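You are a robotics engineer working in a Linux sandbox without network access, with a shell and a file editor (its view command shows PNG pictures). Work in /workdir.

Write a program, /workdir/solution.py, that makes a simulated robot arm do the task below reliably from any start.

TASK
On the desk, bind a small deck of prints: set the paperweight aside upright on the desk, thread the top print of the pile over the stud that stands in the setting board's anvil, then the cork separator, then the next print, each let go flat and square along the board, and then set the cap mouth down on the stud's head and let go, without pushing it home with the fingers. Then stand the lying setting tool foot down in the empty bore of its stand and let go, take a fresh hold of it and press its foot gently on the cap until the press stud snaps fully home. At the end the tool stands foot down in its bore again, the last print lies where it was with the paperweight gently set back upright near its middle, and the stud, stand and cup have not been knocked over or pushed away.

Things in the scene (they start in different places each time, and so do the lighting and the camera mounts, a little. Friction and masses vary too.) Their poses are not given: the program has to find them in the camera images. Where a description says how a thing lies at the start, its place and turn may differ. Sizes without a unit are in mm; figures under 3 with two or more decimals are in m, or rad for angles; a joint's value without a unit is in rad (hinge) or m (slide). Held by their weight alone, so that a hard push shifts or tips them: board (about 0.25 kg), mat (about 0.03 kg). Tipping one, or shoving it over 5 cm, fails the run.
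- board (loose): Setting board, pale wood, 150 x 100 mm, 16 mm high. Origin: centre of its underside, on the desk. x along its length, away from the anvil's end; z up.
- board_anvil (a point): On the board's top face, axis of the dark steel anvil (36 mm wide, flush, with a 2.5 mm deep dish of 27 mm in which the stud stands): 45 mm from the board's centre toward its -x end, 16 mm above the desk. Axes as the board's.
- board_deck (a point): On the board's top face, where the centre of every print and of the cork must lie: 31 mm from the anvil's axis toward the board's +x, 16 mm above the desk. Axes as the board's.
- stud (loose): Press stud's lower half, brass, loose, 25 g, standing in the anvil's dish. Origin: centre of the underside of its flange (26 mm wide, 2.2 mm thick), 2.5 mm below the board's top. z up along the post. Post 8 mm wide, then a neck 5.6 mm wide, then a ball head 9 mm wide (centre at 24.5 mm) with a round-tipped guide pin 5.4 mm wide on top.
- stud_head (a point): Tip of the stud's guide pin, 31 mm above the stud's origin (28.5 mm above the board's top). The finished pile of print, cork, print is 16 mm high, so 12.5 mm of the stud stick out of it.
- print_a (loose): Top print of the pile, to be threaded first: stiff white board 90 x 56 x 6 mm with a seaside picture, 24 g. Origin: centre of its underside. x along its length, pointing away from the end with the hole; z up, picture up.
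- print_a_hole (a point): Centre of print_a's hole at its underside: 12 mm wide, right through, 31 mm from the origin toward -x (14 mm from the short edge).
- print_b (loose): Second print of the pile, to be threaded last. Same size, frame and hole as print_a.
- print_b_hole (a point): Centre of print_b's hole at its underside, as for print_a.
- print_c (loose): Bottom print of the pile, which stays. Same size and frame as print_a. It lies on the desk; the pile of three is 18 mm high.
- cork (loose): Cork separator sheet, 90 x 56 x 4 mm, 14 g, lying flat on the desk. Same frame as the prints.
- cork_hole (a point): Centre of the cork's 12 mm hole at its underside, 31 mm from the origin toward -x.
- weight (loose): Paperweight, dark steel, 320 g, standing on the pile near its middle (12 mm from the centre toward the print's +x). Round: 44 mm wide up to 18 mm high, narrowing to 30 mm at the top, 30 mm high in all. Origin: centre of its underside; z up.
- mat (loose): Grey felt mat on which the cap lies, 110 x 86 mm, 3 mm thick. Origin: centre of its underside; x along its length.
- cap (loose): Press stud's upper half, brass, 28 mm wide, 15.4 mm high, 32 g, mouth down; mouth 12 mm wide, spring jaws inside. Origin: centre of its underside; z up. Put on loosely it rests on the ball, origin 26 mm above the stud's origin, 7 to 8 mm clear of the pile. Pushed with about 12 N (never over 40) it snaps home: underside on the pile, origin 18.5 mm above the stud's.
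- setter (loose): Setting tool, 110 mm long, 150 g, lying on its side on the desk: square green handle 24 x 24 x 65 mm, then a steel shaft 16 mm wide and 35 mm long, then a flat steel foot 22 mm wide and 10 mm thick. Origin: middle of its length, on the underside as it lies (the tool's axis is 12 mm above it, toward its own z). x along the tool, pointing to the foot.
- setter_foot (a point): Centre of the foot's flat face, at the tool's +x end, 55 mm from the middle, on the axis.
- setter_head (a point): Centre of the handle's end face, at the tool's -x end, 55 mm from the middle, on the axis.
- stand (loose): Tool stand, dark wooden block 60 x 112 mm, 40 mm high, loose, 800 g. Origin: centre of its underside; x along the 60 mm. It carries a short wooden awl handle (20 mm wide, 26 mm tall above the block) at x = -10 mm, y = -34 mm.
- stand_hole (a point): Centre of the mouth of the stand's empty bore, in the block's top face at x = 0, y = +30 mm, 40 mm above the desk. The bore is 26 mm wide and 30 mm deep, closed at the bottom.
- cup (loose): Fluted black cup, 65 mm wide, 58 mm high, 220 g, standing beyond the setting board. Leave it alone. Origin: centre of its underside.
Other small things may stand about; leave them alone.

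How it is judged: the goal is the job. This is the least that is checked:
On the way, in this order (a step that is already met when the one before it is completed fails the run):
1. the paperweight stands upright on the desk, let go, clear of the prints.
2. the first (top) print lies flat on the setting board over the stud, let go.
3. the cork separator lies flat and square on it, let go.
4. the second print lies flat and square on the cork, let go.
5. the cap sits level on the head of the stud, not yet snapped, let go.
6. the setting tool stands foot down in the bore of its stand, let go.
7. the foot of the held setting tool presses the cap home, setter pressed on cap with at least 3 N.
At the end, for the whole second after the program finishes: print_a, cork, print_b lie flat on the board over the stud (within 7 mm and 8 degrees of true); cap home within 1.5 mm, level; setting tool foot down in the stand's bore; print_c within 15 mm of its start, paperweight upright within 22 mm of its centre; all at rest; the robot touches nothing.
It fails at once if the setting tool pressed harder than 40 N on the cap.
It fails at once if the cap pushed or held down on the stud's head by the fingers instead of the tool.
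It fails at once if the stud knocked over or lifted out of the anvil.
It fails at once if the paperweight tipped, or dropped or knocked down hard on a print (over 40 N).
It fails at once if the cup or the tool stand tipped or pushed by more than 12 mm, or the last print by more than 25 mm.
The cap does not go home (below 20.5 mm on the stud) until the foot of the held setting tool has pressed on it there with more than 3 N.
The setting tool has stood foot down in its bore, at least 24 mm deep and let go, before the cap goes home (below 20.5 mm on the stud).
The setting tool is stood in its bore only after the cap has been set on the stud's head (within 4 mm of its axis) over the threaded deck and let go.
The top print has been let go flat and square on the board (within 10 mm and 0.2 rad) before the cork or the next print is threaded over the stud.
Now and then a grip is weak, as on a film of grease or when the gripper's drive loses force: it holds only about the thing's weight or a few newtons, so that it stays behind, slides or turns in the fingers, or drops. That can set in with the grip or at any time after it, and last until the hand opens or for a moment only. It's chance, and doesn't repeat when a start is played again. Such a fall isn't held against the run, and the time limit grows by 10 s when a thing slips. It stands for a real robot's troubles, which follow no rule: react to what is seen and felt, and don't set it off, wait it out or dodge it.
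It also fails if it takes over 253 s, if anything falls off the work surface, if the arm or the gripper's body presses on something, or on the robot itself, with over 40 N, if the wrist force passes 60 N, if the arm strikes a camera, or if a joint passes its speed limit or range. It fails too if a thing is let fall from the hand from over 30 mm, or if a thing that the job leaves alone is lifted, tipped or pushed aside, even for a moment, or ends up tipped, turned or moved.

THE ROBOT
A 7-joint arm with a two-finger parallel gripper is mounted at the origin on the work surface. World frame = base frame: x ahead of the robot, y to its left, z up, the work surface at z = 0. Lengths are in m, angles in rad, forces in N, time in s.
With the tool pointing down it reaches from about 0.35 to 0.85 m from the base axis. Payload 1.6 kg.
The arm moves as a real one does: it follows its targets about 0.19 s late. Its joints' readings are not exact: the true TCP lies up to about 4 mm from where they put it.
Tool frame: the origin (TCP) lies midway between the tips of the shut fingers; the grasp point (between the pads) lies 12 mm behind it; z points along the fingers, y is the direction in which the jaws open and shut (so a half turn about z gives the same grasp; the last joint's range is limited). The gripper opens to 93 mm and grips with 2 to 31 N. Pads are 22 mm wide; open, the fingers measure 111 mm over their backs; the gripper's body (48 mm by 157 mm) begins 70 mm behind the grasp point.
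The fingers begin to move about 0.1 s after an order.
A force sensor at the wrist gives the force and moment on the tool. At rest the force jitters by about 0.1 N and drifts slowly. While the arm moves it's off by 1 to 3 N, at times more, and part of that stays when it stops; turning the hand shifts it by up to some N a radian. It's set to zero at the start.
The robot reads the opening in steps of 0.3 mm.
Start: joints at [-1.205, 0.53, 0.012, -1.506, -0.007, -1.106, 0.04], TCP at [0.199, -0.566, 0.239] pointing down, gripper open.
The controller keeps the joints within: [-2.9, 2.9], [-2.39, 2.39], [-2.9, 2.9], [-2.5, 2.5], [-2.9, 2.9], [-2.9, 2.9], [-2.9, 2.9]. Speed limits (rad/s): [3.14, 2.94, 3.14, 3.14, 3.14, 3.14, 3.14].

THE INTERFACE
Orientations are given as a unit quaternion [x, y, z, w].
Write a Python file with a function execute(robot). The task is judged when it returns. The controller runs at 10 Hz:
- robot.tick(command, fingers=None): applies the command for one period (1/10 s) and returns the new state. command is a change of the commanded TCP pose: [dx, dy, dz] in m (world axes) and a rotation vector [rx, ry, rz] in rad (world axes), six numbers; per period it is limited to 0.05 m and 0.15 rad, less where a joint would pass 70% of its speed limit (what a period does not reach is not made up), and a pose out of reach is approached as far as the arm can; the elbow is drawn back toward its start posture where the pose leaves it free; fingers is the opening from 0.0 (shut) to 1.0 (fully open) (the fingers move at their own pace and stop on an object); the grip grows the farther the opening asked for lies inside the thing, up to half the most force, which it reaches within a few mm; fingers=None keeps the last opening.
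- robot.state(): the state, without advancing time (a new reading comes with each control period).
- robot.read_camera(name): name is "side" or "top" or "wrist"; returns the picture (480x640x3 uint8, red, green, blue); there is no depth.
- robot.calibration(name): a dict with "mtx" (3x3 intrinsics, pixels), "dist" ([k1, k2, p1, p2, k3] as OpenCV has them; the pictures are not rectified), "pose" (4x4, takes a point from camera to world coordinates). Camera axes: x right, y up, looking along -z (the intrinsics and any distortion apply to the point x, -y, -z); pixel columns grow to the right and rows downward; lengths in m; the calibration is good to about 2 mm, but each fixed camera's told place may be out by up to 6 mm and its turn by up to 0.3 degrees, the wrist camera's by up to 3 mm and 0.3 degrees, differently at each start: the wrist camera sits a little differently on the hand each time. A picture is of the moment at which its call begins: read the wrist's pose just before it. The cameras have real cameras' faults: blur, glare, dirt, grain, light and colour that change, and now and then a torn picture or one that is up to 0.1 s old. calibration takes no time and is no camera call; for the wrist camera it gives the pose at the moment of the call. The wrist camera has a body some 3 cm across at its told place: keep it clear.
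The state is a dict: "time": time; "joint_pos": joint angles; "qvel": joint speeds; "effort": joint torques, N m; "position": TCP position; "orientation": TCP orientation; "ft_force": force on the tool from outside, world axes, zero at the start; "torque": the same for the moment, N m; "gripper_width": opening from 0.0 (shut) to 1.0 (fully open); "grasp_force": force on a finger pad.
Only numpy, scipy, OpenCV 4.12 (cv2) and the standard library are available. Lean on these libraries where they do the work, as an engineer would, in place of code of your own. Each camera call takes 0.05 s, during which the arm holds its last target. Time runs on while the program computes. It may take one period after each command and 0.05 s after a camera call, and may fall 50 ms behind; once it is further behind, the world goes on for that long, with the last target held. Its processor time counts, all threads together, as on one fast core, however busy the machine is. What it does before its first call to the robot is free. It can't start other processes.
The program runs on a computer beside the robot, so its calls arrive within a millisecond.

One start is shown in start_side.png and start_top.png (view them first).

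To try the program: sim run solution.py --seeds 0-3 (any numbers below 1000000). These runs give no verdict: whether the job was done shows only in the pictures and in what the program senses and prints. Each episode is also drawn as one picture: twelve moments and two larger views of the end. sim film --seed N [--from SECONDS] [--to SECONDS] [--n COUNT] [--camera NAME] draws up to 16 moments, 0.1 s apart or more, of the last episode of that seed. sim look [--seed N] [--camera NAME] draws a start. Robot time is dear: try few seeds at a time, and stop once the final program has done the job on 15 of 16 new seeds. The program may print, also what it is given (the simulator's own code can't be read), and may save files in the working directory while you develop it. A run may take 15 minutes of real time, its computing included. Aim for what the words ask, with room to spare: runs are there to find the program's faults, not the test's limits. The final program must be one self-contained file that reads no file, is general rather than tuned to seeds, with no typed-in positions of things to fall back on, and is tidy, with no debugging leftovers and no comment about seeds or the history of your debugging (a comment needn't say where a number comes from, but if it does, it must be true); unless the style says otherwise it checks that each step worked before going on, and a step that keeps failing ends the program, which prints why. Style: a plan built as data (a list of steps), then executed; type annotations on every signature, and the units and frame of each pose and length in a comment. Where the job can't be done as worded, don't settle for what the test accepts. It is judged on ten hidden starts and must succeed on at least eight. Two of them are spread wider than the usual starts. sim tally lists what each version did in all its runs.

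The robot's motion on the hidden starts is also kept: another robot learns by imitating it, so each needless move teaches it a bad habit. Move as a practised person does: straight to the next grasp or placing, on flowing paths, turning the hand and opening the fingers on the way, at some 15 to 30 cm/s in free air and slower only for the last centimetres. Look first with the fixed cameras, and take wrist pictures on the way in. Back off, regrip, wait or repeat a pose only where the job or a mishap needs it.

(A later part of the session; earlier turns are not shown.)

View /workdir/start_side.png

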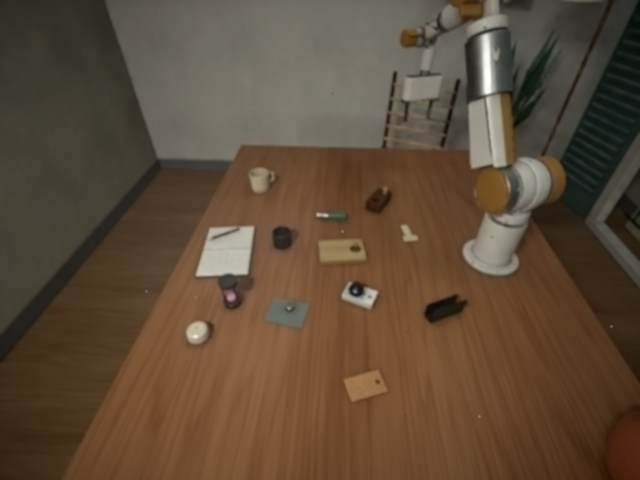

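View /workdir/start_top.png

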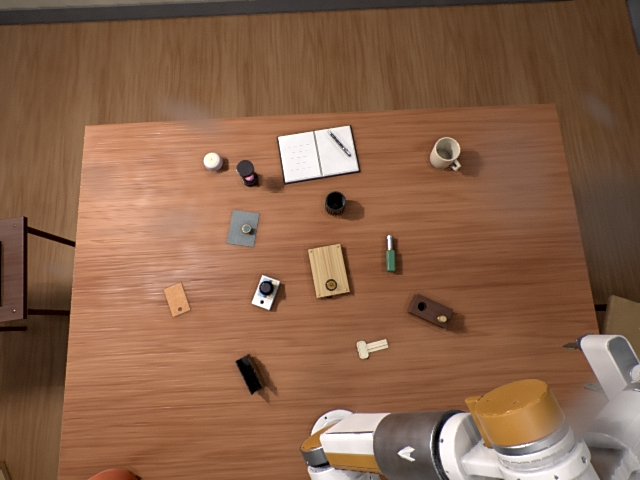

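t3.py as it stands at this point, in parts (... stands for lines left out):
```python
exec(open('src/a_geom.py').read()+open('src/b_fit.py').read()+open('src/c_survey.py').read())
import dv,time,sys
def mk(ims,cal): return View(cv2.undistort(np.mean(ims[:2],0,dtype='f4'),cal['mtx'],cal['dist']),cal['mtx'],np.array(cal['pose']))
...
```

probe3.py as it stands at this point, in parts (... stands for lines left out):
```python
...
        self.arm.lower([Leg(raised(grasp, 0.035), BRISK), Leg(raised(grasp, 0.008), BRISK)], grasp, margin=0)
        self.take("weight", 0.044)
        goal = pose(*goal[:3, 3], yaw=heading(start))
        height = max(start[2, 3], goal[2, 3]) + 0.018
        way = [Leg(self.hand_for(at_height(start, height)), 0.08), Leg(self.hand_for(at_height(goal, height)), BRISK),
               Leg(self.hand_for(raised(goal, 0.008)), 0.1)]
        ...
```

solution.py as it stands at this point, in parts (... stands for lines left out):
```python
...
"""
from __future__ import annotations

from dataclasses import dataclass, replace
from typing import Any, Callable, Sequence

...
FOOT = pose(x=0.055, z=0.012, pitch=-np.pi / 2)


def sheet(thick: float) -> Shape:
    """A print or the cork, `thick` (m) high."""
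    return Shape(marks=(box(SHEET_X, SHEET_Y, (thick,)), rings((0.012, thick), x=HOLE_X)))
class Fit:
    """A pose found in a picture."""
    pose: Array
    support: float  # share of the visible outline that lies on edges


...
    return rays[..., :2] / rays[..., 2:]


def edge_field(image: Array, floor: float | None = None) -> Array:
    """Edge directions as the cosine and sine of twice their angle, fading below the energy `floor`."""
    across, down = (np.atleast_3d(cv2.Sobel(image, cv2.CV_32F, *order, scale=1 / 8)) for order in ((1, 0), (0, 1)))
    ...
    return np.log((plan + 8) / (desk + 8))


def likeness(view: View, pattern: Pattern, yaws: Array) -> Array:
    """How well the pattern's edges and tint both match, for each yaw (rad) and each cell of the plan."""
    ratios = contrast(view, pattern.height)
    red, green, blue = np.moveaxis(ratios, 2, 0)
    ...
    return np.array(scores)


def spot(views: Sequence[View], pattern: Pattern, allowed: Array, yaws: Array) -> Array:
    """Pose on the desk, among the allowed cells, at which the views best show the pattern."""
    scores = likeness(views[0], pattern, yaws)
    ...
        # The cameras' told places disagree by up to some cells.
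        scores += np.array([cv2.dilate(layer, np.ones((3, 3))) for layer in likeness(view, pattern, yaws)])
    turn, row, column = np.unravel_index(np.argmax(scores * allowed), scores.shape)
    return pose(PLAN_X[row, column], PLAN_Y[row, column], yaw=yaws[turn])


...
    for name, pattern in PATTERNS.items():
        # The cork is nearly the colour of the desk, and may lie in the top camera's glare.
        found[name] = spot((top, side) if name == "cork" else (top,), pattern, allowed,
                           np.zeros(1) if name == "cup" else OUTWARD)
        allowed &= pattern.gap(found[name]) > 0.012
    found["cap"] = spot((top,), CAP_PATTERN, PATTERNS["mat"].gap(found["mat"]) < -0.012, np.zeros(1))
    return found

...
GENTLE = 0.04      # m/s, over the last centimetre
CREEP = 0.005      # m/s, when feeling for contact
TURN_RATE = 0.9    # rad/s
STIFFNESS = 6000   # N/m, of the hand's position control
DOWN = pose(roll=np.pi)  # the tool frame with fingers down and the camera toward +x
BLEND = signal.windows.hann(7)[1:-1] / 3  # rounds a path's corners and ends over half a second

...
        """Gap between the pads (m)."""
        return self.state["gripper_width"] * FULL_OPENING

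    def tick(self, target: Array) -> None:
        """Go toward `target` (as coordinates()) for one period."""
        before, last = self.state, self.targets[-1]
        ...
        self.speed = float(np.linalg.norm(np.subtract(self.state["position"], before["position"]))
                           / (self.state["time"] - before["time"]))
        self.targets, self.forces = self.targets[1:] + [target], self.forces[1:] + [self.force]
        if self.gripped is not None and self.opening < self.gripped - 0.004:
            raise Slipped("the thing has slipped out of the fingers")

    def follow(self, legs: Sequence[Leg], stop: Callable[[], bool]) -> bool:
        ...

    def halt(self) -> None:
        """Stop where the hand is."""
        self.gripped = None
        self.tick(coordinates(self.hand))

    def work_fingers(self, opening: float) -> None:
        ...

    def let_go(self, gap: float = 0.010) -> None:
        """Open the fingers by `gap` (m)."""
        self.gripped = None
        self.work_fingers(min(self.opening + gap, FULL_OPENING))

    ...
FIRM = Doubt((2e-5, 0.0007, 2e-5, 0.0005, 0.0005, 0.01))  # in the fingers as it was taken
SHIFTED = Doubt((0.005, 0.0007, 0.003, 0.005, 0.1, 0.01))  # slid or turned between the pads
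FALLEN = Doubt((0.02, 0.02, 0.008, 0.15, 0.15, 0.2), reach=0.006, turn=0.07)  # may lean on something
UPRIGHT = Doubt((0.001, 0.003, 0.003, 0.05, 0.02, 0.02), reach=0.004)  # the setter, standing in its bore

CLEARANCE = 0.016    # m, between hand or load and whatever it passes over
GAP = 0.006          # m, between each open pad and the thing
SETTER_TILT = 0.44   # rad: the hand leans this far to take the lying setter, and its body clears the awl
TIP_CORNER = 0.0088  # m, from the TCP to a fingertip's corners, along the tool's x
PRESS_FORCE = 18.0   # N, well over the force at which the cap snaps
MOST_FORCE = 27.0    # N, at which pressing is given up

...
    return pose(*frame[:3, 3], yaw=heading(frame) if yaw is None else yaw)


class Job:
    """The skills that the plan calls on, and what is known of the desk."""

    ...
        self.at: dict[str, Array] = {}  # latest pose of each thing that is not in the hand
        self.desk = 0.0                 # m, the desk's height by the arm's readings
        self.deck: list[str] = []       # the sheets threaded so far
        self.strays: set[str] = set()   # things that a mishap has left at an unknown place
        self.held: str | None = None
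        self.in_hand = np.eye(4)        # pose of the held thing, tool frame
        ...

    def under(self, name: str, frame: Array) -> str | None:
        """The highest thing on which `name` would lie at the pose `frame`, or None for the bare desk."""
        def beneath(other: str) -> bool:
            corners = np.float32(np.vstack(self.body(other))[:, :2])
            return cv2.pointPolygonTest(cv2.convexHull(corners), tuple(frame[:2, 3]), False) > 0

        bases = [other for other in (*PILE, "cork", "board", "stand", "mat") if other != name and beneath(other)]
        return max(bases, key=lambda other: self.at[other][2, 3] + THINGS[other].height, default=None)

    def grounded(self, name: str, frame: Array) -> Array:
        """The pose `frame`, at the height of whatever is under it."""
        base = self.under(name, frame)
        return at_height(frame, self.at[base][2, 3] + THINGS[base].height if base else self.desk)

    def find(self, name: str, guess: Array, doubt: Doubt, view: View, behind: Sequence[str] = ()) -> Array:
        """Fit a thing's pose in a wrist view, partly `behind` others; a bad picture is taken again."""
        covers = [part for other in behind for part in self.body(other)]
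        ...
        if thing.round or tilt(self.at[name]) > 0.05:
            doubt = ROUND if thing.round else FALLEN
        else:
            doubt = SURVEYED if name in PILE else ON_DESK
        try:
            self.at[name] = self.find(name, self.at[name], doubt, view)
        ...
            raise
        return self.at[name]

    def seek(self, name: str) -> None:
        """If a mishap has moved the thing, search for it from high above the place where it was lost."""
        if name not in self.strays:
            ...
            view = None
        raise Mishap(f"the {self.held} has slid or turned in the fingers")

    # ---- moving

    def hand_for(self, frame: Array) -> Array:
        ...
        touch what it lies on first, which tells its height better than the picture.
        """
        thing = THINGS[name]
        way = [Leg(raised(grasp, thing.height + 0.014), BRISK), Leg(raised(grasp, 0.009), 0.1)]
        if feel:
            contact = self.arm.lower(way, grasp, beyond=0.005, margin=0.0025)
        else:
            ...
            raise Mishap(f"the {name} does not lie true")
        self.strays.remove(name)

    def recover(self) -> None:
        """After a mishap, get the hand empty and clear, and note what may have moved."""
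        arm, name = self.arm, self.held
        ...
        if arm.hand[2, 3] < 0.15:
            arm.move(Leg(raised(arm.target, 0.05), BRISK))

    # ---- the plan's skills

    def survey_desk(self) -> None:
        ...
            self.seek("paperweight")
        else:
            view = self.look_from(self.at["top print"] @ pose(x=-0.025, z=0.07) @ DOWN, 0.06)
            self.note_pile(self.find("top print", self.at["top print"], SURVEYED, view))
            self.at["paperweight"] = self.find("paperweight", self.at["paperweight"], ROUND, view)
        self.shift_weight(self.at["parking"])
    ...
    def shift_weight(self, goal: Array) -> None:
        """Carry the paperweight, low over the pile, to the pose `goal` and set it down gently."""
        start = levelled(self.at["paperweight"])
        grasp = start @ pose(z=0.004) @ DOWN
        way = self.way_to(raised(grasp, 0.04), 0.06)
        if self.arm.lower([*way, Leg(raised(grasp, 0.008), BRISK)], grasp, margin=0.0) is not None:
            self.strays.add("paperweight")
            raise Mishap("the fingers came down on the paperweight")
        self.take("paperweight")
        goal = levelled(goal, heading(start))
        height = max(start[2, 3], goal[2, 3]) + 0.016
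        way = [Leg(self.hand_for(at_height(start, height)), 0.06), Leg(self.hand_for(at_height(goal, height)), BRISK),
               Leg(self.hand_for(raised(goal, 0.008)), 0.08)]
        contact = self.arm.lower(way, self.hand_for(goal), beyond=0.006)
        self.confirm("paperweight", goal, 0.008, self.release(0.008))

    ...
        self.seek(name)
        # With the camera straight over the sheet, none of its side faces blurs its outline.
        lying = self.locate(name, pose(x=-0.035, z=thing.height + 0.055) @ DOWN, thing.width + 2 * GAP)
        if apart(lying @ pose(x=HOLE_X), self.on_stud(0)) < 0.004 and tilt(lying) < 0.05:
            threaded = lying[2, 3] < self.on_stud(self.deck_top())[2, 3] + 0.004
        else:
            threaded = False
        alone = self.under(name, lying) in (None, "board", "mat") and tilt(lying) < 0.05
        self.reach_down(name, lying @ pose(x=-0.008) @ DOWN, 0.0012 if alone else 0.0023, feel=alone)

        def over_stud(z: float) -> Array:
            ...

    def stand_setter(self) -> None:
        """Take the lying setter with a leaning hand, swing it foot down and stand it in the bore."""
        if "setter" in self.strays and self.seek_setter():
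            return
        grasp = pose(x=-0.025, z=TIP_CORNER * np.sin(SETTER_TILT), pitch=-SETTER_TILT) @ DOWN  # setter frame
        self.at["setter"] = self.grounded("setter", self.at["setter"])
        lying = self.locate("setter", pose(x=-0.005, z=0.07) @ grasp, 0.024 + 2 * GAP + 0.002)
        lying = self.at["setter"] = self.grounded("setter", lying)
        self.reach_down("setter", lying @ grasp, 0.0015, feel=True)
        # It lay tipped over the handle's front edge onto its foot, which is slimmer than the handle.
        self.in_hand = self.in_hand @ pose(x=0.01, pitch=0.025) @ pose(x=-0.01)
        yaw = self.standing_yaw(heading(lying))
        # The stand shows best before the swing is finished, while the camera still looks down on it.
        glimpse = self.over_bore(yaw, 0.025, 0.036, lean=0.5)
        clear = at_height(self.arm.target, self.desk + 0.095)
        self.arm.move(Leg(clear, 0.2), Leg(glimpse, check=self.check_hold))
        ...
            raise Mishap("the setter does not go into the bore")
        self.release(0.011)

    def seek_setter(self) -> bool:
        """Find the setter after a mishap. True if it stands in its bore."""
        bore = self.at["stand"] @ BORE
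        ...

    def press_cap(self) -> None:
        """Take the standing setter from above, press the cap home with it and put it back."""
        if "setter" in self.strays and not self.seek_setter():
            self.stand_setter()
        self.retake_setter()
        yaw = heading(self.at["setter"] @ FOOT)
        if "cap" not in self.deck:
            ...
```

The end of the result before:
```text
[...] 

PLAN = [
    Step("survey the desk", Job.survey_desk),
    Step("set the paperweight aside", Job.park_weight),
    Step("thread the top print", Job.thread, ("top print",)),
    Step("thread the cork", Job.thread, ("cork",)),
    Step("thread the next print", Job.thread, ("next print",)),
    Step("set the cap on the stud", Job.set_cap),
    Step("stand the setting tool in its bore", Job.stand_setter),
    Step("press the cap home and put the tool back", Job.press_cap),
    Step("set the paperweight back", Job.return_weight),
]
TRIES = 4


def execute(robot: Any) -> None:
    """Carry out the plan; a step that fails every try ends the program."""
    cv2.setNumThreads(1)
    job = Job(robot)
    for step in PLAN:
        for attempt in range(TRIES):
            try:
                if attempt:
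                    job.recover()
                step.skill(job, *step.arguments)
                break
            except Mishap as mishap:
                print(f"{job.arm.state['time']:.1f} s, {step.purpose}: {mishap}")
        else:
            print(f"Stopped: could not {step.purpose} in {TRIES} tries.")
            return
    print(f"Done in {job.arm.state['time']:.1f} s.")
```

```bash
cd /workdir; ls; ls data | head -60; sim tally | tail -30; cat ev.py show.py pick.py summ.py
```

View /workdir/start_top.png

```text
data
dbg.py
dbg1.py
dbg2.py
dbg3.py
dbg_tail.py
dv.py
ev.py
go.sh
m.png
m2.png
m3.png
o1
o2
o3
pick.py
pics
probe.py
probe2.py
probe3.py
ren.py
show.py
solution.py
src
start_side.png
start_top.png
summ.py
sv.py
sv2.py
t1.py
t10.py
t11.py
t2.py
t3.py
t4.py
t5.py
t6.py
t7.py
t8.py
t9.py
tr.py
zoom.py
zs.py
p_0.pkl
p_1.pkl
p_10.pkl
p_11.pkl
p_12.pkl
p_13.pkl
p_14.pkl
p_15.pkl
p_16.pkl
p_17.pkl
p_18.pkl
p_19.pkl
p_2.pkl
p_20.pkl
p_21.pkl
p_22.pkl
p_23.pkl
p_3.pkl
p_4.pkl
p_5.pkl
p_6.pkl
p_7.pkl
p_8.pkl
p_9.pkl
q_1.pkl
r_1.pkl
r_11.pkl
r_12.pkl
r_2.pkl
r_3.pkl
r_4.pkl
r_5.pkl
r_6.pkl
r_7.pkl
r_8.pkl
r_9.pkl
version 1, probe.py: 1 runs, on seeds 0; peak wrist force 0 N, highest fall 0 mm, largest shift of a thing to be left alone 0 mm
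version 2, probe.py: 24 runs, on seeds 0-23; peak wrist force 0 N, highest fall 0 mm, largest shift of a thing to be left alone 0 mm
version 3, probe2.py: 1 runs, on seeds 1; peak wrist force 12 N, highest fall 10 mm, largest shift of a thing to be left alone 0 mm
version 4, dbg.py: 1 runs, on seeds 1; peak wrist force 15 N, highest fall 0 mm, largest shift of a thing to be left alone 0 mm
version 5, dbg.py: 1 runs, on seeds 1; peak wrist force 11 N, highest fall 0 mm, largest shift of a thing to be left alone 1 mm
version 6, probe3.py: 1 runs, on seeds 1; peak wrist force 7 N, highest fall 0 mm, largest shift of a thing to be left alone 0 mm
version 7, dbg.py: 2 runs, on seeds 1-2; peak wrist force 24 N, highest fall 18 mm, largest shift of a thing to be left alone 1 mm
version 8, dbg.py: 2 runs, on seeds 2-3; peak wrist force 41 N, highest fall 4 mm, largest shift of a thing to be left alone 1 mm
version 9, dbg.py: 6 runs, on seeds 4-9; peak wrist force 22 N, highest fall 1 mm, largest shift of a thing to be left alone 2 mm
version 10, dbg1.py: 1 runs, on seeds 10; peak wrist force 61 N, highest fall 48 mm, largest shift of a thing to be left alone 1 mm
version 11, dbg3.py: 1 runs, on seeds 12; peak wrist force 28 N, highest fall 30 mm, largest shift of a thing to be left alone 0 mm
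version 12, dbg2.py: 1 runs, on seeds 11; peak wrist force 36 N, highest fall 28 mm, largest shift of a thing to be left alone 2 mm
The program as it stands hasn't run.
import pickle,sys
for t,e in pickle.load(open(f'data/r_{sys.argv[1]}.pkl','rb'))['ev']:
    if float(sys.argv[2])<t<float(sys.argv[3]): print('%.1f'%t,e)
import sys,pickle
sys.modules['sol']=type(sys)('sol');exec(open('solution.py').read(),sys.modules['sol'].__dict__)
from sol import *
import dv
DIST=np.array([0.0334,0,0,0,0])
def load(s): return pickle.load(open(f'data/r_{s}.pkl','rb'))
def view_of(L,f):
    im=cv2.undistort(L['raw'][f[2]][2],f[3],DIST); return im,View(im.astype('f4'),f[3],f[4],tuple(f[5]))
def drawn(L,fs,label=''):
    im,_=view_of(L,fs[0])
    for f in fs:
        _,v=view_of(L,f);p,n=outline(v,Shape(*f[6]),f[9])
        for u in pixels(v.projection@f[9],p): cv2.circle(im,tuple(np.int32(u+.5)),1,(255,0,0),-1)
    cv2.putText(im,label+' %.1f '%f[0]+' '.join('%s %.2f'%(f[1],f[10]) for f in fs[:3]),(8,24),0,.7,(255,255,0),2);return im
if __name__=='__main__':
    L=load(sys.argv[1]);t0,t1=map(float,sys.argv[2:4]) if len(sys.argv)>2 else (1,999)
    G={}
    for f in L['fits']:
        if t0<=f[0]<=t1: G.setdefault(f[2],[]).append(f)
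    ims=[drawn(L,g) for g in G.values()][:20]
    n=3 if len(ims)<10 else 4
    dv.grid(ims if n==3 else [cv2.resize(i,(500,375),interpolation=cv2.INTER_AREA) for i in ims],n,'m.png')
from show import *
ims=[]
for a in sys.argv[1:]:
    s,i=map(int,a.split(':'));L=load(s);ims.append(drawn(L,[L['fits'][i]],a))
dv.grid(ims,3,'m.png')
import sys,pickle,re
for s in sys.argv[1:]:
    L=pickle.load(open(f'data/r_{s}.pkl','rb'))
    print('---',s)
    print(' sup:',' '.join('%s%d'%(f[1][:3].lower(),f[10]*100) for f in L['fits']))
    print(' low:',' '.join('%s/%s'%(e.split()[2],round(max(map(float,re.search(r'F \[(.*?)\]',e).group(1).split())))) for t,e in L['ev'] if e.startswith('lower ->')))
    ev=L['ev'];o=[]
    for (t,e),(t2,e2) in zip(ev,ev[1:]):
        if e=='let go' and e2.startswith('fit'): o.append(e2.split()[1][:3].lower()+re.sub(r'\s+',' ',re.search(r' d (\[.*?\])',e2).group(1)))
    print(' rel:',*o)
```

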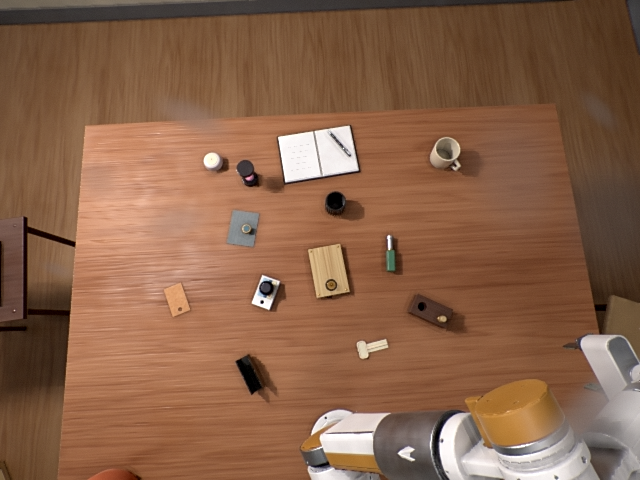

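```bash
cd /workdir; cat o1 | cut -c1-220 | head -40; echo; head -20 o2 | cut -c1-220; echo; head -20 o3 | cut -c1-220; tail -2 dbg1.py dbg2.py dbg3.py | cut -c1-400; ls pics | tail
```

```text
seed 10: stopped at 75.55 s: the force at the wrist passed 60 N (75.55 s, 4.74 s of it while the program computed)
  peaks (forces smoothed over 0.04 s; joint_speed as a share of its limit): {'wrist_N': 61.05, 'joint_speed': 0.21}
  printed:
    9.0 s, set the paperweight aside: the thing has slipped out of the fingers
    19.8 s, thread the top print: the thing has slipped out of the fingers
    37.9 s, thread the cork: the thing has slipped out of the fingers
    52.9 s, thread the next print: the next print has slid or turned in the fingers
    70.9 s, set the cap on the stud: the thing has slipped out of the fingers
seed 10 drawn, picture: /workdir/pics/film_40_10.png
1 run

seed 11: ran (137.6 s, 2.7 s of it while the program computed)
  peaks (forces smoothed over 0.04 s; joint_speed as a share of its limit): {'wrist_N': 36.21, 'joint_speed': 0.52}
  printed:
    11.6 s, set the paperweight aside: the paperweight is not where it should be
    22.7 s, thread the top print: the top print has slid or turned in the fingers
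    68.5 s, stand the setting tool in its bore: the setter has slid or turned in the fingers
    101.3 s, press the cap home and put the tool back: the setter slid up between the fingers
    116.3 s, press the cap home and put the tool back: the fingers closed to 12 mm, not 24 mm
    129.2 s, press the cap home and put the tool back: the fingers came down on something before they were round the setter
    136.2 s, press the cap home and put the tool back: the setter is not where it should be
    Stopped: could not press the cap home and put the tool back in 4 tries.
seed 11 drawn, picture: /workdir/pics/film_41_11.png
1 run

seed 12: ran (71.33 s, 5.72 s of it while the program computed)
  peaks (forces smoothed over 0.04 s; joint_speed as a share of its limit): {'wrist_N': 28.24, 'joint_speed': 0.19}
  printed:
    8.6 s, set the paperweight aside: the thing has slipped out of the fingers
    20.9 s, thread the top print: the thing has slipped out of the fingers
    39.6 s, thread the cork: the thing has slipped out of the fingers
    51.6 s, thread the next print: the thing has slipped out of the fingers
    57.6 s, thread the next print: the fingers closed to 44 mm, not 56 mm
    64.0 s, thread the next print: the fingers closed to 44 mm, not 56 mm
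    70.0 s, thread the next print: the fingers closed to 44 mm, not 56 mm
    Stopped: could not thread the next print in 4 tries.
seed 12 drawn, picture: /workdir/pics/film_42_12.png
1 run
film_42_12.png
look_1.png
look_2.png
look_3.png
look_4.png
look_5.png
look_6.png
look_7.png
look_8.png
part_0_10.png
tail: option used in invalid context -- 2
```

```bash
cd /workdir; for i in 1 2 3; do tail -n1 dbg$i.py; done; sim film --seed 10 --from 34 --to 56 --n 12 --camera wrist
```

```text
_FAULT={'paperweight':(3,0,.9),'top print':(3,0,.7),'cork':(3,1.0,.3),'next print':(3,1.0,.3),'cap':(3,1.0,.3),'setter':(3,.6,.3),'setter2':(3,0,1),'paperweight2':(3,.9,.3)}
_FAULT={'paperweight':(.9,0,99),'top print':(1.1,0,99),'cork':(1.3,0,99),'cap':(.6,0,99),'setter':(.2,0,99),'setter2':(.2,2.5,99)}
_FAULT={'paperweight':(3,1.3,.3),'top print':(3,1.8,.3),'cork':(3,3.6,.3),'setter':(3,1.8,.3),'setter2':(3,1.3,.3)}
picture: /workdir/pics/part_1_10.png
```

View /workdir/pics/part_1_10.png

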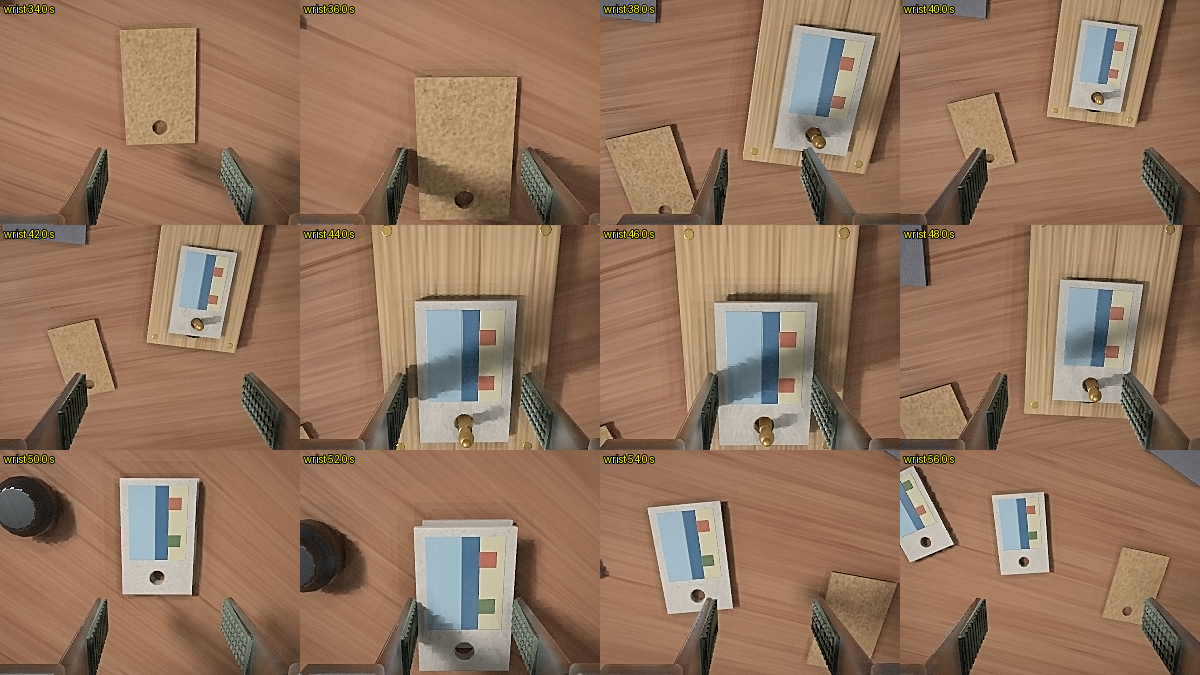

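```bash
cd /workdir; cp -r src src_old; cat > ed1.py <<'EOF'
import re
def sub(f,a,b):
    s=open(f).read(); assert s.count(a)==1,(f,s.count(a),a); open(f,'w').write(s.replace(a,b))
def cut(f,a,b,new):
    s=open(f).read(); i=s.index(a); j=s.index(b,i); open(f,'w').write(s[:i]+new+s[j:])
A,B,C,D,E=['src/'+n for n in('a_geom.py','b_fit.py','c_survey.py','d_arm.py','e_job.py')]
EOF
cat > ed2.py <<'EOF'
from ed1 import *
sub(A,'from dataclasses','from contextlib import suppress\nfrom dataclasses')
cut(A,'def sheet(','BOARD = ','''def sheet(thick: float, *figures: Array) -> Shape:
    """A print or the cork, `thick` (m) high, with any figures (m, sheet frame) on its face."""
    return Shape(marks=(box(SHEET_X, SHEET_Y, (thick,)), rings((0.012, thick), x=HOLE_X), *figures))


PRINT = sheet(PRINT_THICK, box((-0.0164, 0.040), (-0.022, 0.022), (PRINT_THICK,)))  # with its picture
CORK = sheet(CORK_THICK)
''')
sub(B,'def edge_field(','''def shows_picture(view: View, frame: Array) -> bool:
    """Whether the sheet at the pose `frame` has a print's blue sky; the cork has the same outline."""
    sky = pixels(view.projection @ frame, box(np.linspace(-0.01, 0.035, 6), (0.004, 0.01, 0.016), (PRINT_THICK,)))
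    red, _, blue = np.median(cv2.remap(view.image, np.float32([sky]), None, cv2.INTER_LINEAR)[0], axis=0)
    return bool(blue > 0.85 * red)


def edge_field(''')
sub(B,'support: float  # share of the visible outline that lies on edges','support: float  # 0..1, how much of the thing shows there: of its outline, the share that lies on edges')
sub(C,'yaws: Array) -> Array:\n    """Pose on the desk, among','yaws: Array) -> Fit:\n    """Pose on the desk, among')
sub(C,'return pose(PLAN_X[row, column], PLAN_Y[row, column], yaw=yaws[turn])','return Fit(pose(PLAN_X[row, column], PLAN_Y[row, column], yaw=yaws[turn]), scores[turn, row, column] / len(views))')
sub(C,'else OUTWARD)','else OUTWARD).pose')
sub(C,'< -0.012, np.zeros(1))','< -0.012, np.zeros(1)).pose')
sub(D,'''    def tick(self''','''    @property
    def slipped(self) -> bool:
        """Whether the fingers have closed past the thing that they gripped."""
        return self.gripped is not None and self.opening < self.gripped - 0.004

    def tick(self''')
sub(D,'if self.gripped is not None and self.opening < self.gripped - 0.004:\n            raise','if self.slipped:\n            raise')
sub(D,'        self.gripped = None\n        self.tick(coordinates','        self.tick(coordinates')
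sub(D,'STIFFNESS = 6000   # N/m, of the hand\'s position control\n','')

sub(E,'(0.001, 0.003, 0.003, 0.05, 0.02, 0.02), reach=0.004)  # the setter, standing in its bore','(0.001, 0.003, 0.003, 0.05, 0.003, 0.003), reach=0.004)  # the setter, standing on its foot')
sub(E,'PRESS_FORCE = ','HOLD = pose(z=0.08) @ DOWN  # pose of the TCP on the standing setter\'s handle, foot frame\nPRESS_FORCE = ')
sub(E,'''        self.strays: set''','''        self.snapped = False            # whether the cap is home
        self.strays: set''')
sub(E,'class Job:','''def outside(points: Array, place: Array) -> float:
    """Level distance (m) of a place from the hull of some points (m, world); negative inside it."""
    return -cv2.pointPolygonTest(cv2.convexHull(np.float32(points[:, :2])), tuple(place[:2]), True)


class Job:''')
cut(E,'        def beneath(','        return max(bases','''        bases = [other for other in (*PILE, "cork", "board", "stand", "mat")
                 if other != name and outside(np.vstack(self.body(other)), frame[:3, 3]) < 0]
''')
sub(E,'    def find(self','''    def finger_room(self, name: str, frame: Array) -> float:
        """Level gap (m) between other things and the open fingers round `name` at the pose `frame`."""
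        half = THINGS[name].width / 2 + GAP
        tips = carry(frame, box((-0.011, 0, 0.011), (-half - 0.005, -half, half, half + 0.005), (0,)))
        others = [np.vstack(self.body(other)) for other in THINGS if other != name]
        others.append(carry(self.on_stud(STUD_TIP), rings((0.009, 0))))
        return min((outside(other, tip) for other in others if other[:, 2].max() > frame[2, 3] + 0.003
                    for tip in tips), default=1.0)

    def find(self''')
sub(E,'doubt = SURVEYED if name in PILE else ON_DESK','doubt = SURVEYED if name in PILE and self.under(name, self.at[name]) in PILE else ON_DESK')
cut(E,'    def seek(self','    # ---- moving','''    def mistaken(self, name: str, frame: Array, view: View) -> bool:
        """Whether what `view` shows at the pose `frame` is another sheet than `name`."""
        if THINGS[name].round:
            return False
        return shows_picture(view, frame) != (name in PILE) or any(
            apart(self.at[other], frame) < 0.005 and frame[2, 3] < self.at[other][2, 3] + PRINT_THICK / 2
            for other in PILE if other != name and name in PILE)

    def seek(self, name: str) -> None:
        """If a mishap has moved the thing, search for it from high above the place where it was lost."""
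        if name not in self.strays:
            return
        thing, lost = THINGS[name], levelled(self.at[name])
        view = self.look_from(at_height(lost, 0.16) @ pose(x=-0.015) @ DOWN, FULL_OPENING)
        wide = replace(ROUND if thing.round else FALLEN, reach=0.075, turn=0 if thing.round else 0.7)
        for _ in range(3):
            seen = max((fit(view, thing.shape, at_height(lost, self.desk + z), wide, (12, 8, 5, 3))
                        for z in (0.0, 0.014, 0.028)), key=lambda trial: trial.support)
            if seen.support > 0.5 and not self.mistaken(name, seen.pose, view):
                break
            view = view.hiding([carry(seen.pose, part) for part in thing.shape.body])
        else:
            raise Mishap(f"the {name} can't be found")
        found = seen.pose
        if name == "cap" and apart(found, self.on_stud(0)) < 0.008:
            found = self.find(name, self.on_stud(CAP_LOOSE), ROUND, view)
        elif thing.round:
            found = self.find(name, self.grounded(name, levelled(found)), ROUND, view)
            found = min((found @ pose(yaw=turn) for turn in np.linspace(-1.5, 1.5, 21)),
                        key=lambda trial: 0.002 * abs(wrap(heading(trial) - heading(lost)))
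                        - min(self.finger_room(name, trial), 0.01))
        elif tilt(found) < 0.08:
            found = self.grounded(name, levelled(found))
        self.at[name] = found
        self.strays.remove(name)

    def check_hold(self, view: View | None = None) -> None:
        """Check that the held thing sits in the fingers as it was taken; follow the setter if it has moved."""
        thing = THINGS[self.held]
        corners = np.vstack(thing.shape.body)
        # A round thing may roll a little between the pads.
        doubt = replace(FIRM, spread=(0.001, *FIRM.spread[1:])) if thing.round else FIRM
        for _ in range(2):
            view = view or self.arm.wrist_view()
            hand = view.camera @ np.linalg.inv(self.arm.mount)
            seen = fit(view, thing.shape, hand @ self.in_hand, doubt)
            support = seen.support
            if support < 0.6:
                loose = fit(view, thing.shape, hand @ self.in_hand, SHIFTED, (12, 8, 5, 3))
                if np.abs(carry(loose.pose, corners) - carry(seen.pose, corners)).max() < 0.004:
                    support = max(support, loose.support - 0.1)
                elif self.held == "setter" and loose.support > support + 0.15:
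                    seen, support = loose, loose.support - 0.1
            if support > 0.45:
                self.in_hand = np.linalg.inv(hand) @ seen.pose
                return
            view = None
        raise Mishap(f"the {self.held} has slid or turned in the fingers")

''')
sub(E,'''        way = [Leg(raised(grasp, thing.height + 0.014), BRISK), Leg(raised(grasp, 0.009), 0.1)]
''','''        if self.finger_room(name, self.at[name]) > 0.003:
            way = [Leg(raised(grasp, thing.height + 0.014), BRISK), Leg(raised(grasp, 0.009), 0.1)]
        else:
            way = [Leg(raised(grasp, 0.045), BRISK), Leg(raised(grasp, 0.003), 0.012)]
''')
cut(E,'    def recover(','    # ---- the plan\'s skills','''    def put_back(self) -> None:
        """Lower the held thing to where it was taken."""
        start = self.at[self.held]
        # Shifts (m) along and above the thing. A setter that has swung foot down lies over as the hand draws back.
        lying = self.held == "setter" and tilt(start) < 0.5
        shifts = ((0.07, 0.09), (0.035, 0.06), (0.002, 0.012)) if lying else ((0, 0.04), (0, 0.03))
        above, *rest = (pose(*x * start[:2, 0], z) @ self.taken_at for x, z in shifts)
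        way = [replace(leg, check=None) for leg in self.way_to(above)] + [Leg(goal, GENTLE) for goal in rest]
        self.arm.halt()
        self.arm.lower([*way, Leg(raised(self.taken_at, 0.002), 0.018)], self.taken_at, beyond=0.004)

    def recover(self) -> None:
        """After a mishap, get the hand empty and clear, and note what may have moved."""
        arm, name = self.arm, self.held
        if name:
            if not arm.slipped:
                with suppress(Slipped):
                    self.put_back()
            # A loss is felt late, so the oldest target tells best where it happened.
            self.at[name] = pose(*arm.targets[0]) @ DOWN @ self.in_hand
            self.strays.add(name)
        self.held = arm.gripped = None
        arm.halt()
        if name or arm.order < arm.opening - 0.002:
            arm.let_go(2 * GAP)
        if arm.hand[2, 3] < 0.15:
            arm.move(Leg(raised(arm.target, 0.05), BRISK))

''')
sub(E,'''        way = [replace(leg, check=None) for leg in self.way_to(above)] + [Leg(goal, GENTLE) for goal in rest]
        self.arm.halt()
''','''        self.arm.halt()
        way = [replace(leg, check=None) for leg in self.way_to(above)] + [Leg(goal, GENTLE) for goal in rest]
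''')
sub(E,'self.at["top print"], SURVEYED, view))','self.at["top print"], SURVEYED, view))')
sub(E,'''        grasp = start @ pose(z=0.004) @ DOWN
        way = self.way_to(raised(grasp, 0.04), 0.06)
        if self.arm.lower([*way, Leg(raised(grasp, 0.008), BRISK)], grasp, margin=0.0) is not None:''','''        grasp = start @ pose(z=0.007) @ DOWN
        way = self.way_to(raised(grasp, 0.04), 0.06)
        speed = BRISK if self.finger_room("paperweight", start) > 0.003 else 0.012  # m/s
        if self.arm.lower([*way, Leg(raised(grasp, 0.008), speed)], grasp, margin=0.0) is not None:''')
sub(E,'goal[2, 3]) + 0.016','goal[2, 3]) + 0.018')
sub(E,'contact = self.arm.lower(way, self.hand_for(goal), beyond=0.006)','self.arm.lower(way, self.hand_for(goal), beyond=0.006)')
cut(E,'        if apart(lying @ pose(x=HOLE_X)','        self.reach_down(name, lying','''        flat = tilt(lying) < 0.05
        threaded = flat and apart(lying @ pose(x=HOLE_X), self.on_stud(0)) < 0.004
        alone = flat and self.under(name, lying) in (None, "board", "mat")
''')
sub(E,'''        if "setter" in self.strays and self.seek_setter():
            return
''','''        self.seek_setter()
        if self.setter_stands():
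            return
''')
sub(E,'''        # It lay tipped''','''        if self.under("setter", lying) is None:
            self.at["stand"] = at_height(self.at["stand"], self.at["setter"][2, 3])
        # It lay tipped''')
sub(E,'pitch=0.025)','pitch=0.018)')
sub(E,'self.over_bore(yaw, 0.025, 0.036, lean=0.5)','self.over_bore(yaw, 0.05, 0.042, lean=0.5)')
cut(E,'    def seek_setter(','\n\n# -------','''    def setter_stands(self) -> bool:
        """Whether the setter was last known to be upright."""
        return tilt(self.at["setter"] @ FOOT) < 0.6

    def setter_seat(self) -> Array:
        """Pose for the setter's foot in the bore or on the cap, whichever it was last nearer to."""
        foot = self.at["setter"] @ FOOT
        seats = (raised(self.at["stand"] @ BORE, -BORE_DEEP),
                 self.on_stud((CAP_HOME if self.snapped else CAP_LOOSE) + CAP_HIGH))
        return levelled(min(seats, key=lambda seat: apart(seat, foot)), heading(foot))

    def seek_setter(self) -> None:
        """If a mishap has moved the setter, find it standing where it was lost, or else lying near there."""
        if "setter" not in self.strays:
            return
        lost, seat = self.at["setter"], self.setter_seat()
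        seen = Fit(lost, 0.0)
        if self.setter_stands() and apart(lost, seat) < 0.05:
            view = self.look_from(seat @ pose(z=0.135) @ DOWN, 0.046)
            seen = fit(view, SETTER, seat @ np.linalg.inv(FOOT), replace(UPRIGHT, reach=0.008))
        if seen.support < 0.55:
            self.arm.move(Leg(at_height(self.arm.target, 0.2)), Leg(self.start))
            self.arm.settle()
            near = np.hypot(PLAN_X - lost[0, 3], PLAN_Y - lost[1, 3]) < 0.25
            seen = spot([self.arm.picture("top", 2)], PATTERNS["setter"], near, np.radians(np.arange(-180, 180, 7.5)))
            if seen.support < 0.48:
                raise Mishap("the setter can't be found")
        self.at["setter"] = seen.pose
        self.strays.remove("setter")

    def press_cap(self) -> None:
        """Take the standing setter from above, press the cap home with it and put it back."""
        self.stand_setter()  # does nothing unless a mishap has left it lying
        if self.snapped and "setter" not in self.waiting():
            return
        self.retake_setter()
        yaw = heading(self.at["setter"] @ FOOT)
        if not self.snapped:
            self.snap_cap(yaw)
        self.put_in_bore(yaw, self.look_from(self.over_bore(yaw, 0, 0.026 + CLEARANCE)))
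        self.check_standing()

    def check_standing(self) -> Array:
        """Look at the standing setter between the open fingers, and give its foot's pose."""
        guess = at_height(levelled(self.at["setter"] @ FOOT), self.setter_seat()[2, 3])
        self.strays.add("setter")
        self.at["setter"] = self.find("setter", guess @ np.linalg.inv(FOOT), UPRIGHT, self.arm.wrist_view())
        self.strays.remove("setter")
        return self.at["setter"] @ FOOT

    def retake_setter(self) -> None:
        """Swing the open hand upright round the standing setter's handle, and grip it."""
        self.arm.move(Leg(levelled(self.at["setter"] @ FOOT) @ HOLD, BRISK, opening=0.046))
        self.arm.settle()
        grasp = self.check_standing() @ HOLD
        if apart(grasp, self.arm.hand) > 0.0015:
            self.arm.move(Leg(grasp, GENTLE))
        self.take("setter")

    def snap_cap(self, yaw: float) -> None:
        """Press the held setter's foot, turned to `yaw` (rad, world), on the cap until it is home."""
        def foot_on(z: float) -> Array:
            """TCP pose with the foot on the cap whose underside is at `z` (m, board frame)."""
            return self.hand_for(levelled(self.on_stud(z + CAP_HIGH), yaw) @ np.linalg.inv(FOOT))

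        arm = self.arm
        view = self.look_from(foot_on(CAP_LOOSE + CLEARANCE))
        self.check_hold(view)
        self.at["board"] = self.find("board", self.at["board"], KNOWN, view, behind=["setter", *self.deck])
        rest = np.median(arm.forces, axis=0)[2]  # N
        arm.lower([], foot_on(CAP_LOOSE), beyond=0.001, margin=0.003)
        home = foot_on(CAP_HOME)
        for _ in range(3):
            if self.push_to(home[2, 3], rest):
                self.snapped = True
                # Any travel past home is the setter's slide between the pads.
                self.in_hand = np.linalg.inv(arm.hand) @ at_height(arm.hand, home[2, 3]) @ self.in_hand
                arm.hold_at(arm.hand[2, 3] + 0.0005)
                return
            print(f"{arm.state['time']:.1f} s: the setter slid in the fingers; taking a fresh hold where it stands")
            arm.let_go(GAP)
            arm.move(Leg(home, GENTLE))
            arm.grip(THINGS["setter"].width)
        raise Mishap("the setter keeps sliding up between the fingers")

    def push_to(self, home: float, rest: float) -> bool:
        """Push down until the cap stops the TCP at the height `home` (m, world). False if it slides on past.

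        `rest` is the upward force (N) that the wrist reads in free air.
        """
        for _ in range(80):
            push, left = self.arm.force[2] - rest, self.arm.hand[2, 3] - home
            if push > PRESS_FORCE and left < 0.003:
                return True
            if left < -0.011:
                return False
            if push > MOST_FORCE:
                break
            self.arm.hold_at(self.arm.targets[-1][2] - (0.001 if push < 9 else 0.0003))
        raise Mishap("the cap does not snap home")
''')
EOF
python3 ed2.py && cat src/*.py > solution.py && cat > t12.py <<'EOF'
from show import *
import sol
for s in (3,4,5,6,7,8,9,11,12):
    L=load(s);o=[]
    for f in L['fits']:
        if f[1] in('PRINT','CORK'):
            _,v=view_of(L,f)
            sky = pixels(v.projection @ f[9], box(np.linspace(-0.01, 0.035, 6), (0.004, 0.01, 0.016), (PRINT_THICK,)))
            r,_,b=np.median(cv2.remap(v.image, np.float32([sky]), None, cv2.INTER_LINEAR)[0], axis=0)
            t='%s %.1f'%(f[1][0],b/r)
            if f[1]=='PRINT':
                r=fit(v,PRINT,f[7],Doubt(*f[8])); t+=' %d>%d dz%.1f'%(f[10]*100,r.support*100,(r.pose-f[9])[2,3]*1e3)
            o.append(t)
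    print(s,' | '.join(o[:14]))
EOF
python3 t12.py; cat zs.py
```

```text
3 P 1.1 95>78 dz0.3 | P 1.3 95>84 dz0.0 | P 1.3 66>77 dz0.1 | P 1.3 66>80 dz0.1 | P 1.3 78>82 dz1.2 | P 1.3 70>81 dz0.2 | P 1.3 83>87 dz0.2 | C 0.6 | C 0.6 | C 0.6 | C 0.6 | C 0.6 | C 0.6 | C 0.6
4 P 1.1 94>82 dz0.0 | P 1.3 95>87 dz0.0 | P 1.3 67>73 dz0.0 | P 1.3 67>70 dz-0.0 | P 1.3 92>83 dz0.1 | C 0.6 | C 0.6 | C 0.6 | C 0.6 | C 0.6 | C 0.6 | P 1.3 94>88 dz0.1 | P 1.3 77>69 dz0.0 | P 1.3 65>73 dz-0.0
5 P 1.0 98>82 dz-0.0 | P 1.3 100>96 dz0.0 | P 1.3 75>56 dz0.0 | P 1.3 86>65 dz-0.0 | P 1.3 93>90 dz-0.0 | C 0.6 | C 0.6 | C 0.6 | C 0.6 | P 1.3 100>98 dz0.0 | P 1.3 80>58 dz0.0 | P 1.3 87>71 dz-0.0 | P 1.3 92>86 dz-0.0
6 P 0.9 100>88 dz0.1 | P 1.3 100>88 dz0.1 | P 1.3 61>71 dz0.0 | P 1.3 64>70 dz-0.0 | P 1.3 88>75 dz0.1 | C 0.6 | C 0.6 | C 0.6 | C 0.6 | P 1.3 100>86 dz0.1 | P 1.3 56>60 dz-0.0 | P 1.3 54>65 dz-0.0 | P 1.3 91>82 dz0.1
7 P 1.3 95>79 dz0.0 | P 1.4 96>88 dz0.0 | P 1.5 72>73 dz-0.0 | P 1.5 87>79 dz-0.0 | P 1.6 91>83 dz-0.1 | C 0.7 | C 0.7 | C 0.7 | C 0.7 | P 1.4 96>87 dz0.0 | P 1.5 73>67 dz-0.0 | P 1.5 83>73 dz-0.0 | P 1.6 91>78 dz0.0
8 P 1.0 97>85 dz0.1 | P 1.3 97>95 dz0.1 | P 1.3 56>78 dz0.0 | P 1.3 72>86 dz-0.0 | P 1.3 94>86 dz0.0 | C 0.6 | C 0.6 | C 0.6 | C 0.6 | P 1.3 98>96 dz0.1 | P 1.3 57>73 dz0.0 | P 1.3 81>84 dz-0.0 | P 1.3 88>84 dz-0.0
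9 P 1.1 98>83 dz-0.2 | P 1.3 98>99 dz-0.0 | P 1.3 77>75 dz0.0 | P 1.3 76>76 dz0.0 | P 1.3 92>94 dz-0.1 | P 1.3 97>98 dz0.1 | P 1.3 97>98 dz0.1 | P 1.3 97>69 dz16.9 | P 1.3 95>97 dz-0.0 | P 1.3 77>87 dz0.0 | P 1.3 65>81 dz0.0 | P 1.3 88>95 dz-0.1 | P 1.3 97>98 dz0.1 | P 1.3 97>98 dz0.1
11 P 1.1 95>68 dz-0.0 | P 1.3 95>73 dz-0.0 | P 0.6 20>25 dz0.0 | P 0.6 20>20 dz-3.1 | P 0.6 14>12 dz0.0 | P 0.6 23>16 dz0.9 | P 1.2 99>89 dz0.1 | P 1.2 99>89 dz0.1 | P 1.2 99>73 dz16.8 | P 1.3 96>77 dz-0.0 | P 1.3 79>67 dz-0.0 | P 1.3 90>80 dz-0.0 | P 1.3 95>86 dz-0.0 | C 0.6
12 P 1.1 95>88 dz-0.0 | P 1.3 96>98 dz0.0 | P 1.3 51>65 dz0.0 | P 1.3 83>73 dz-1.4 | P 1.3 66>60 dz0.0 | P 1.3 70>98 dz3.2 | P 1.3 96>98 dz0.1 | P 1.3 96>70 dz18.2 | P 1.3 96>98 dz-0.0 | P 1.3 73>81 dz0.0 | P 1.3 70>72 dz0.0 | P 1.3 90>90 dz-0.1 | C 0.6 | C 0.6
import sys,pickle,re,numpy as np
for s in sys.argv[1:]:
    L=pickle.load(open(f'data/r_{s}.pkl','rb'));ev=L['ev'];o=[];last=None
    P=[f[9] for f in L['fits'] if f[1]=='PRINT' and f[8][1]==.018]
    r=lambda T:np.hypot(*T[:2,3])
    o.append('pile r%.2f: '%r(P[0])+' '.join('%.1f'%(T[2,3]*1e3-(12 if T[2,3]>.0115 else 6)) for T in P if abs(r(T)-r(P[0]))<.01))
    for n,z in (('CORK',0),('CAP',3),('SETTER',0)):
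        f=[f for f in L['fits'] if f[1]==n][0]
        t=[t for t,e in ev if t>f[0] and e.startswith('lower')][0]
        zz=min(x['position'][2] for c,g,x in L['ticks'] if t-.8<x['time']<=t)*1e3
        o.append('%s r%.2f: %.1f'%(n,r(f[9]),zz-z-(3.75 if n=='SETTER' else 0)))
    print(s,' | '.join(o),'| mount',re.search(r' d (\[.*?\])',ev[0][1]).group(1))
```

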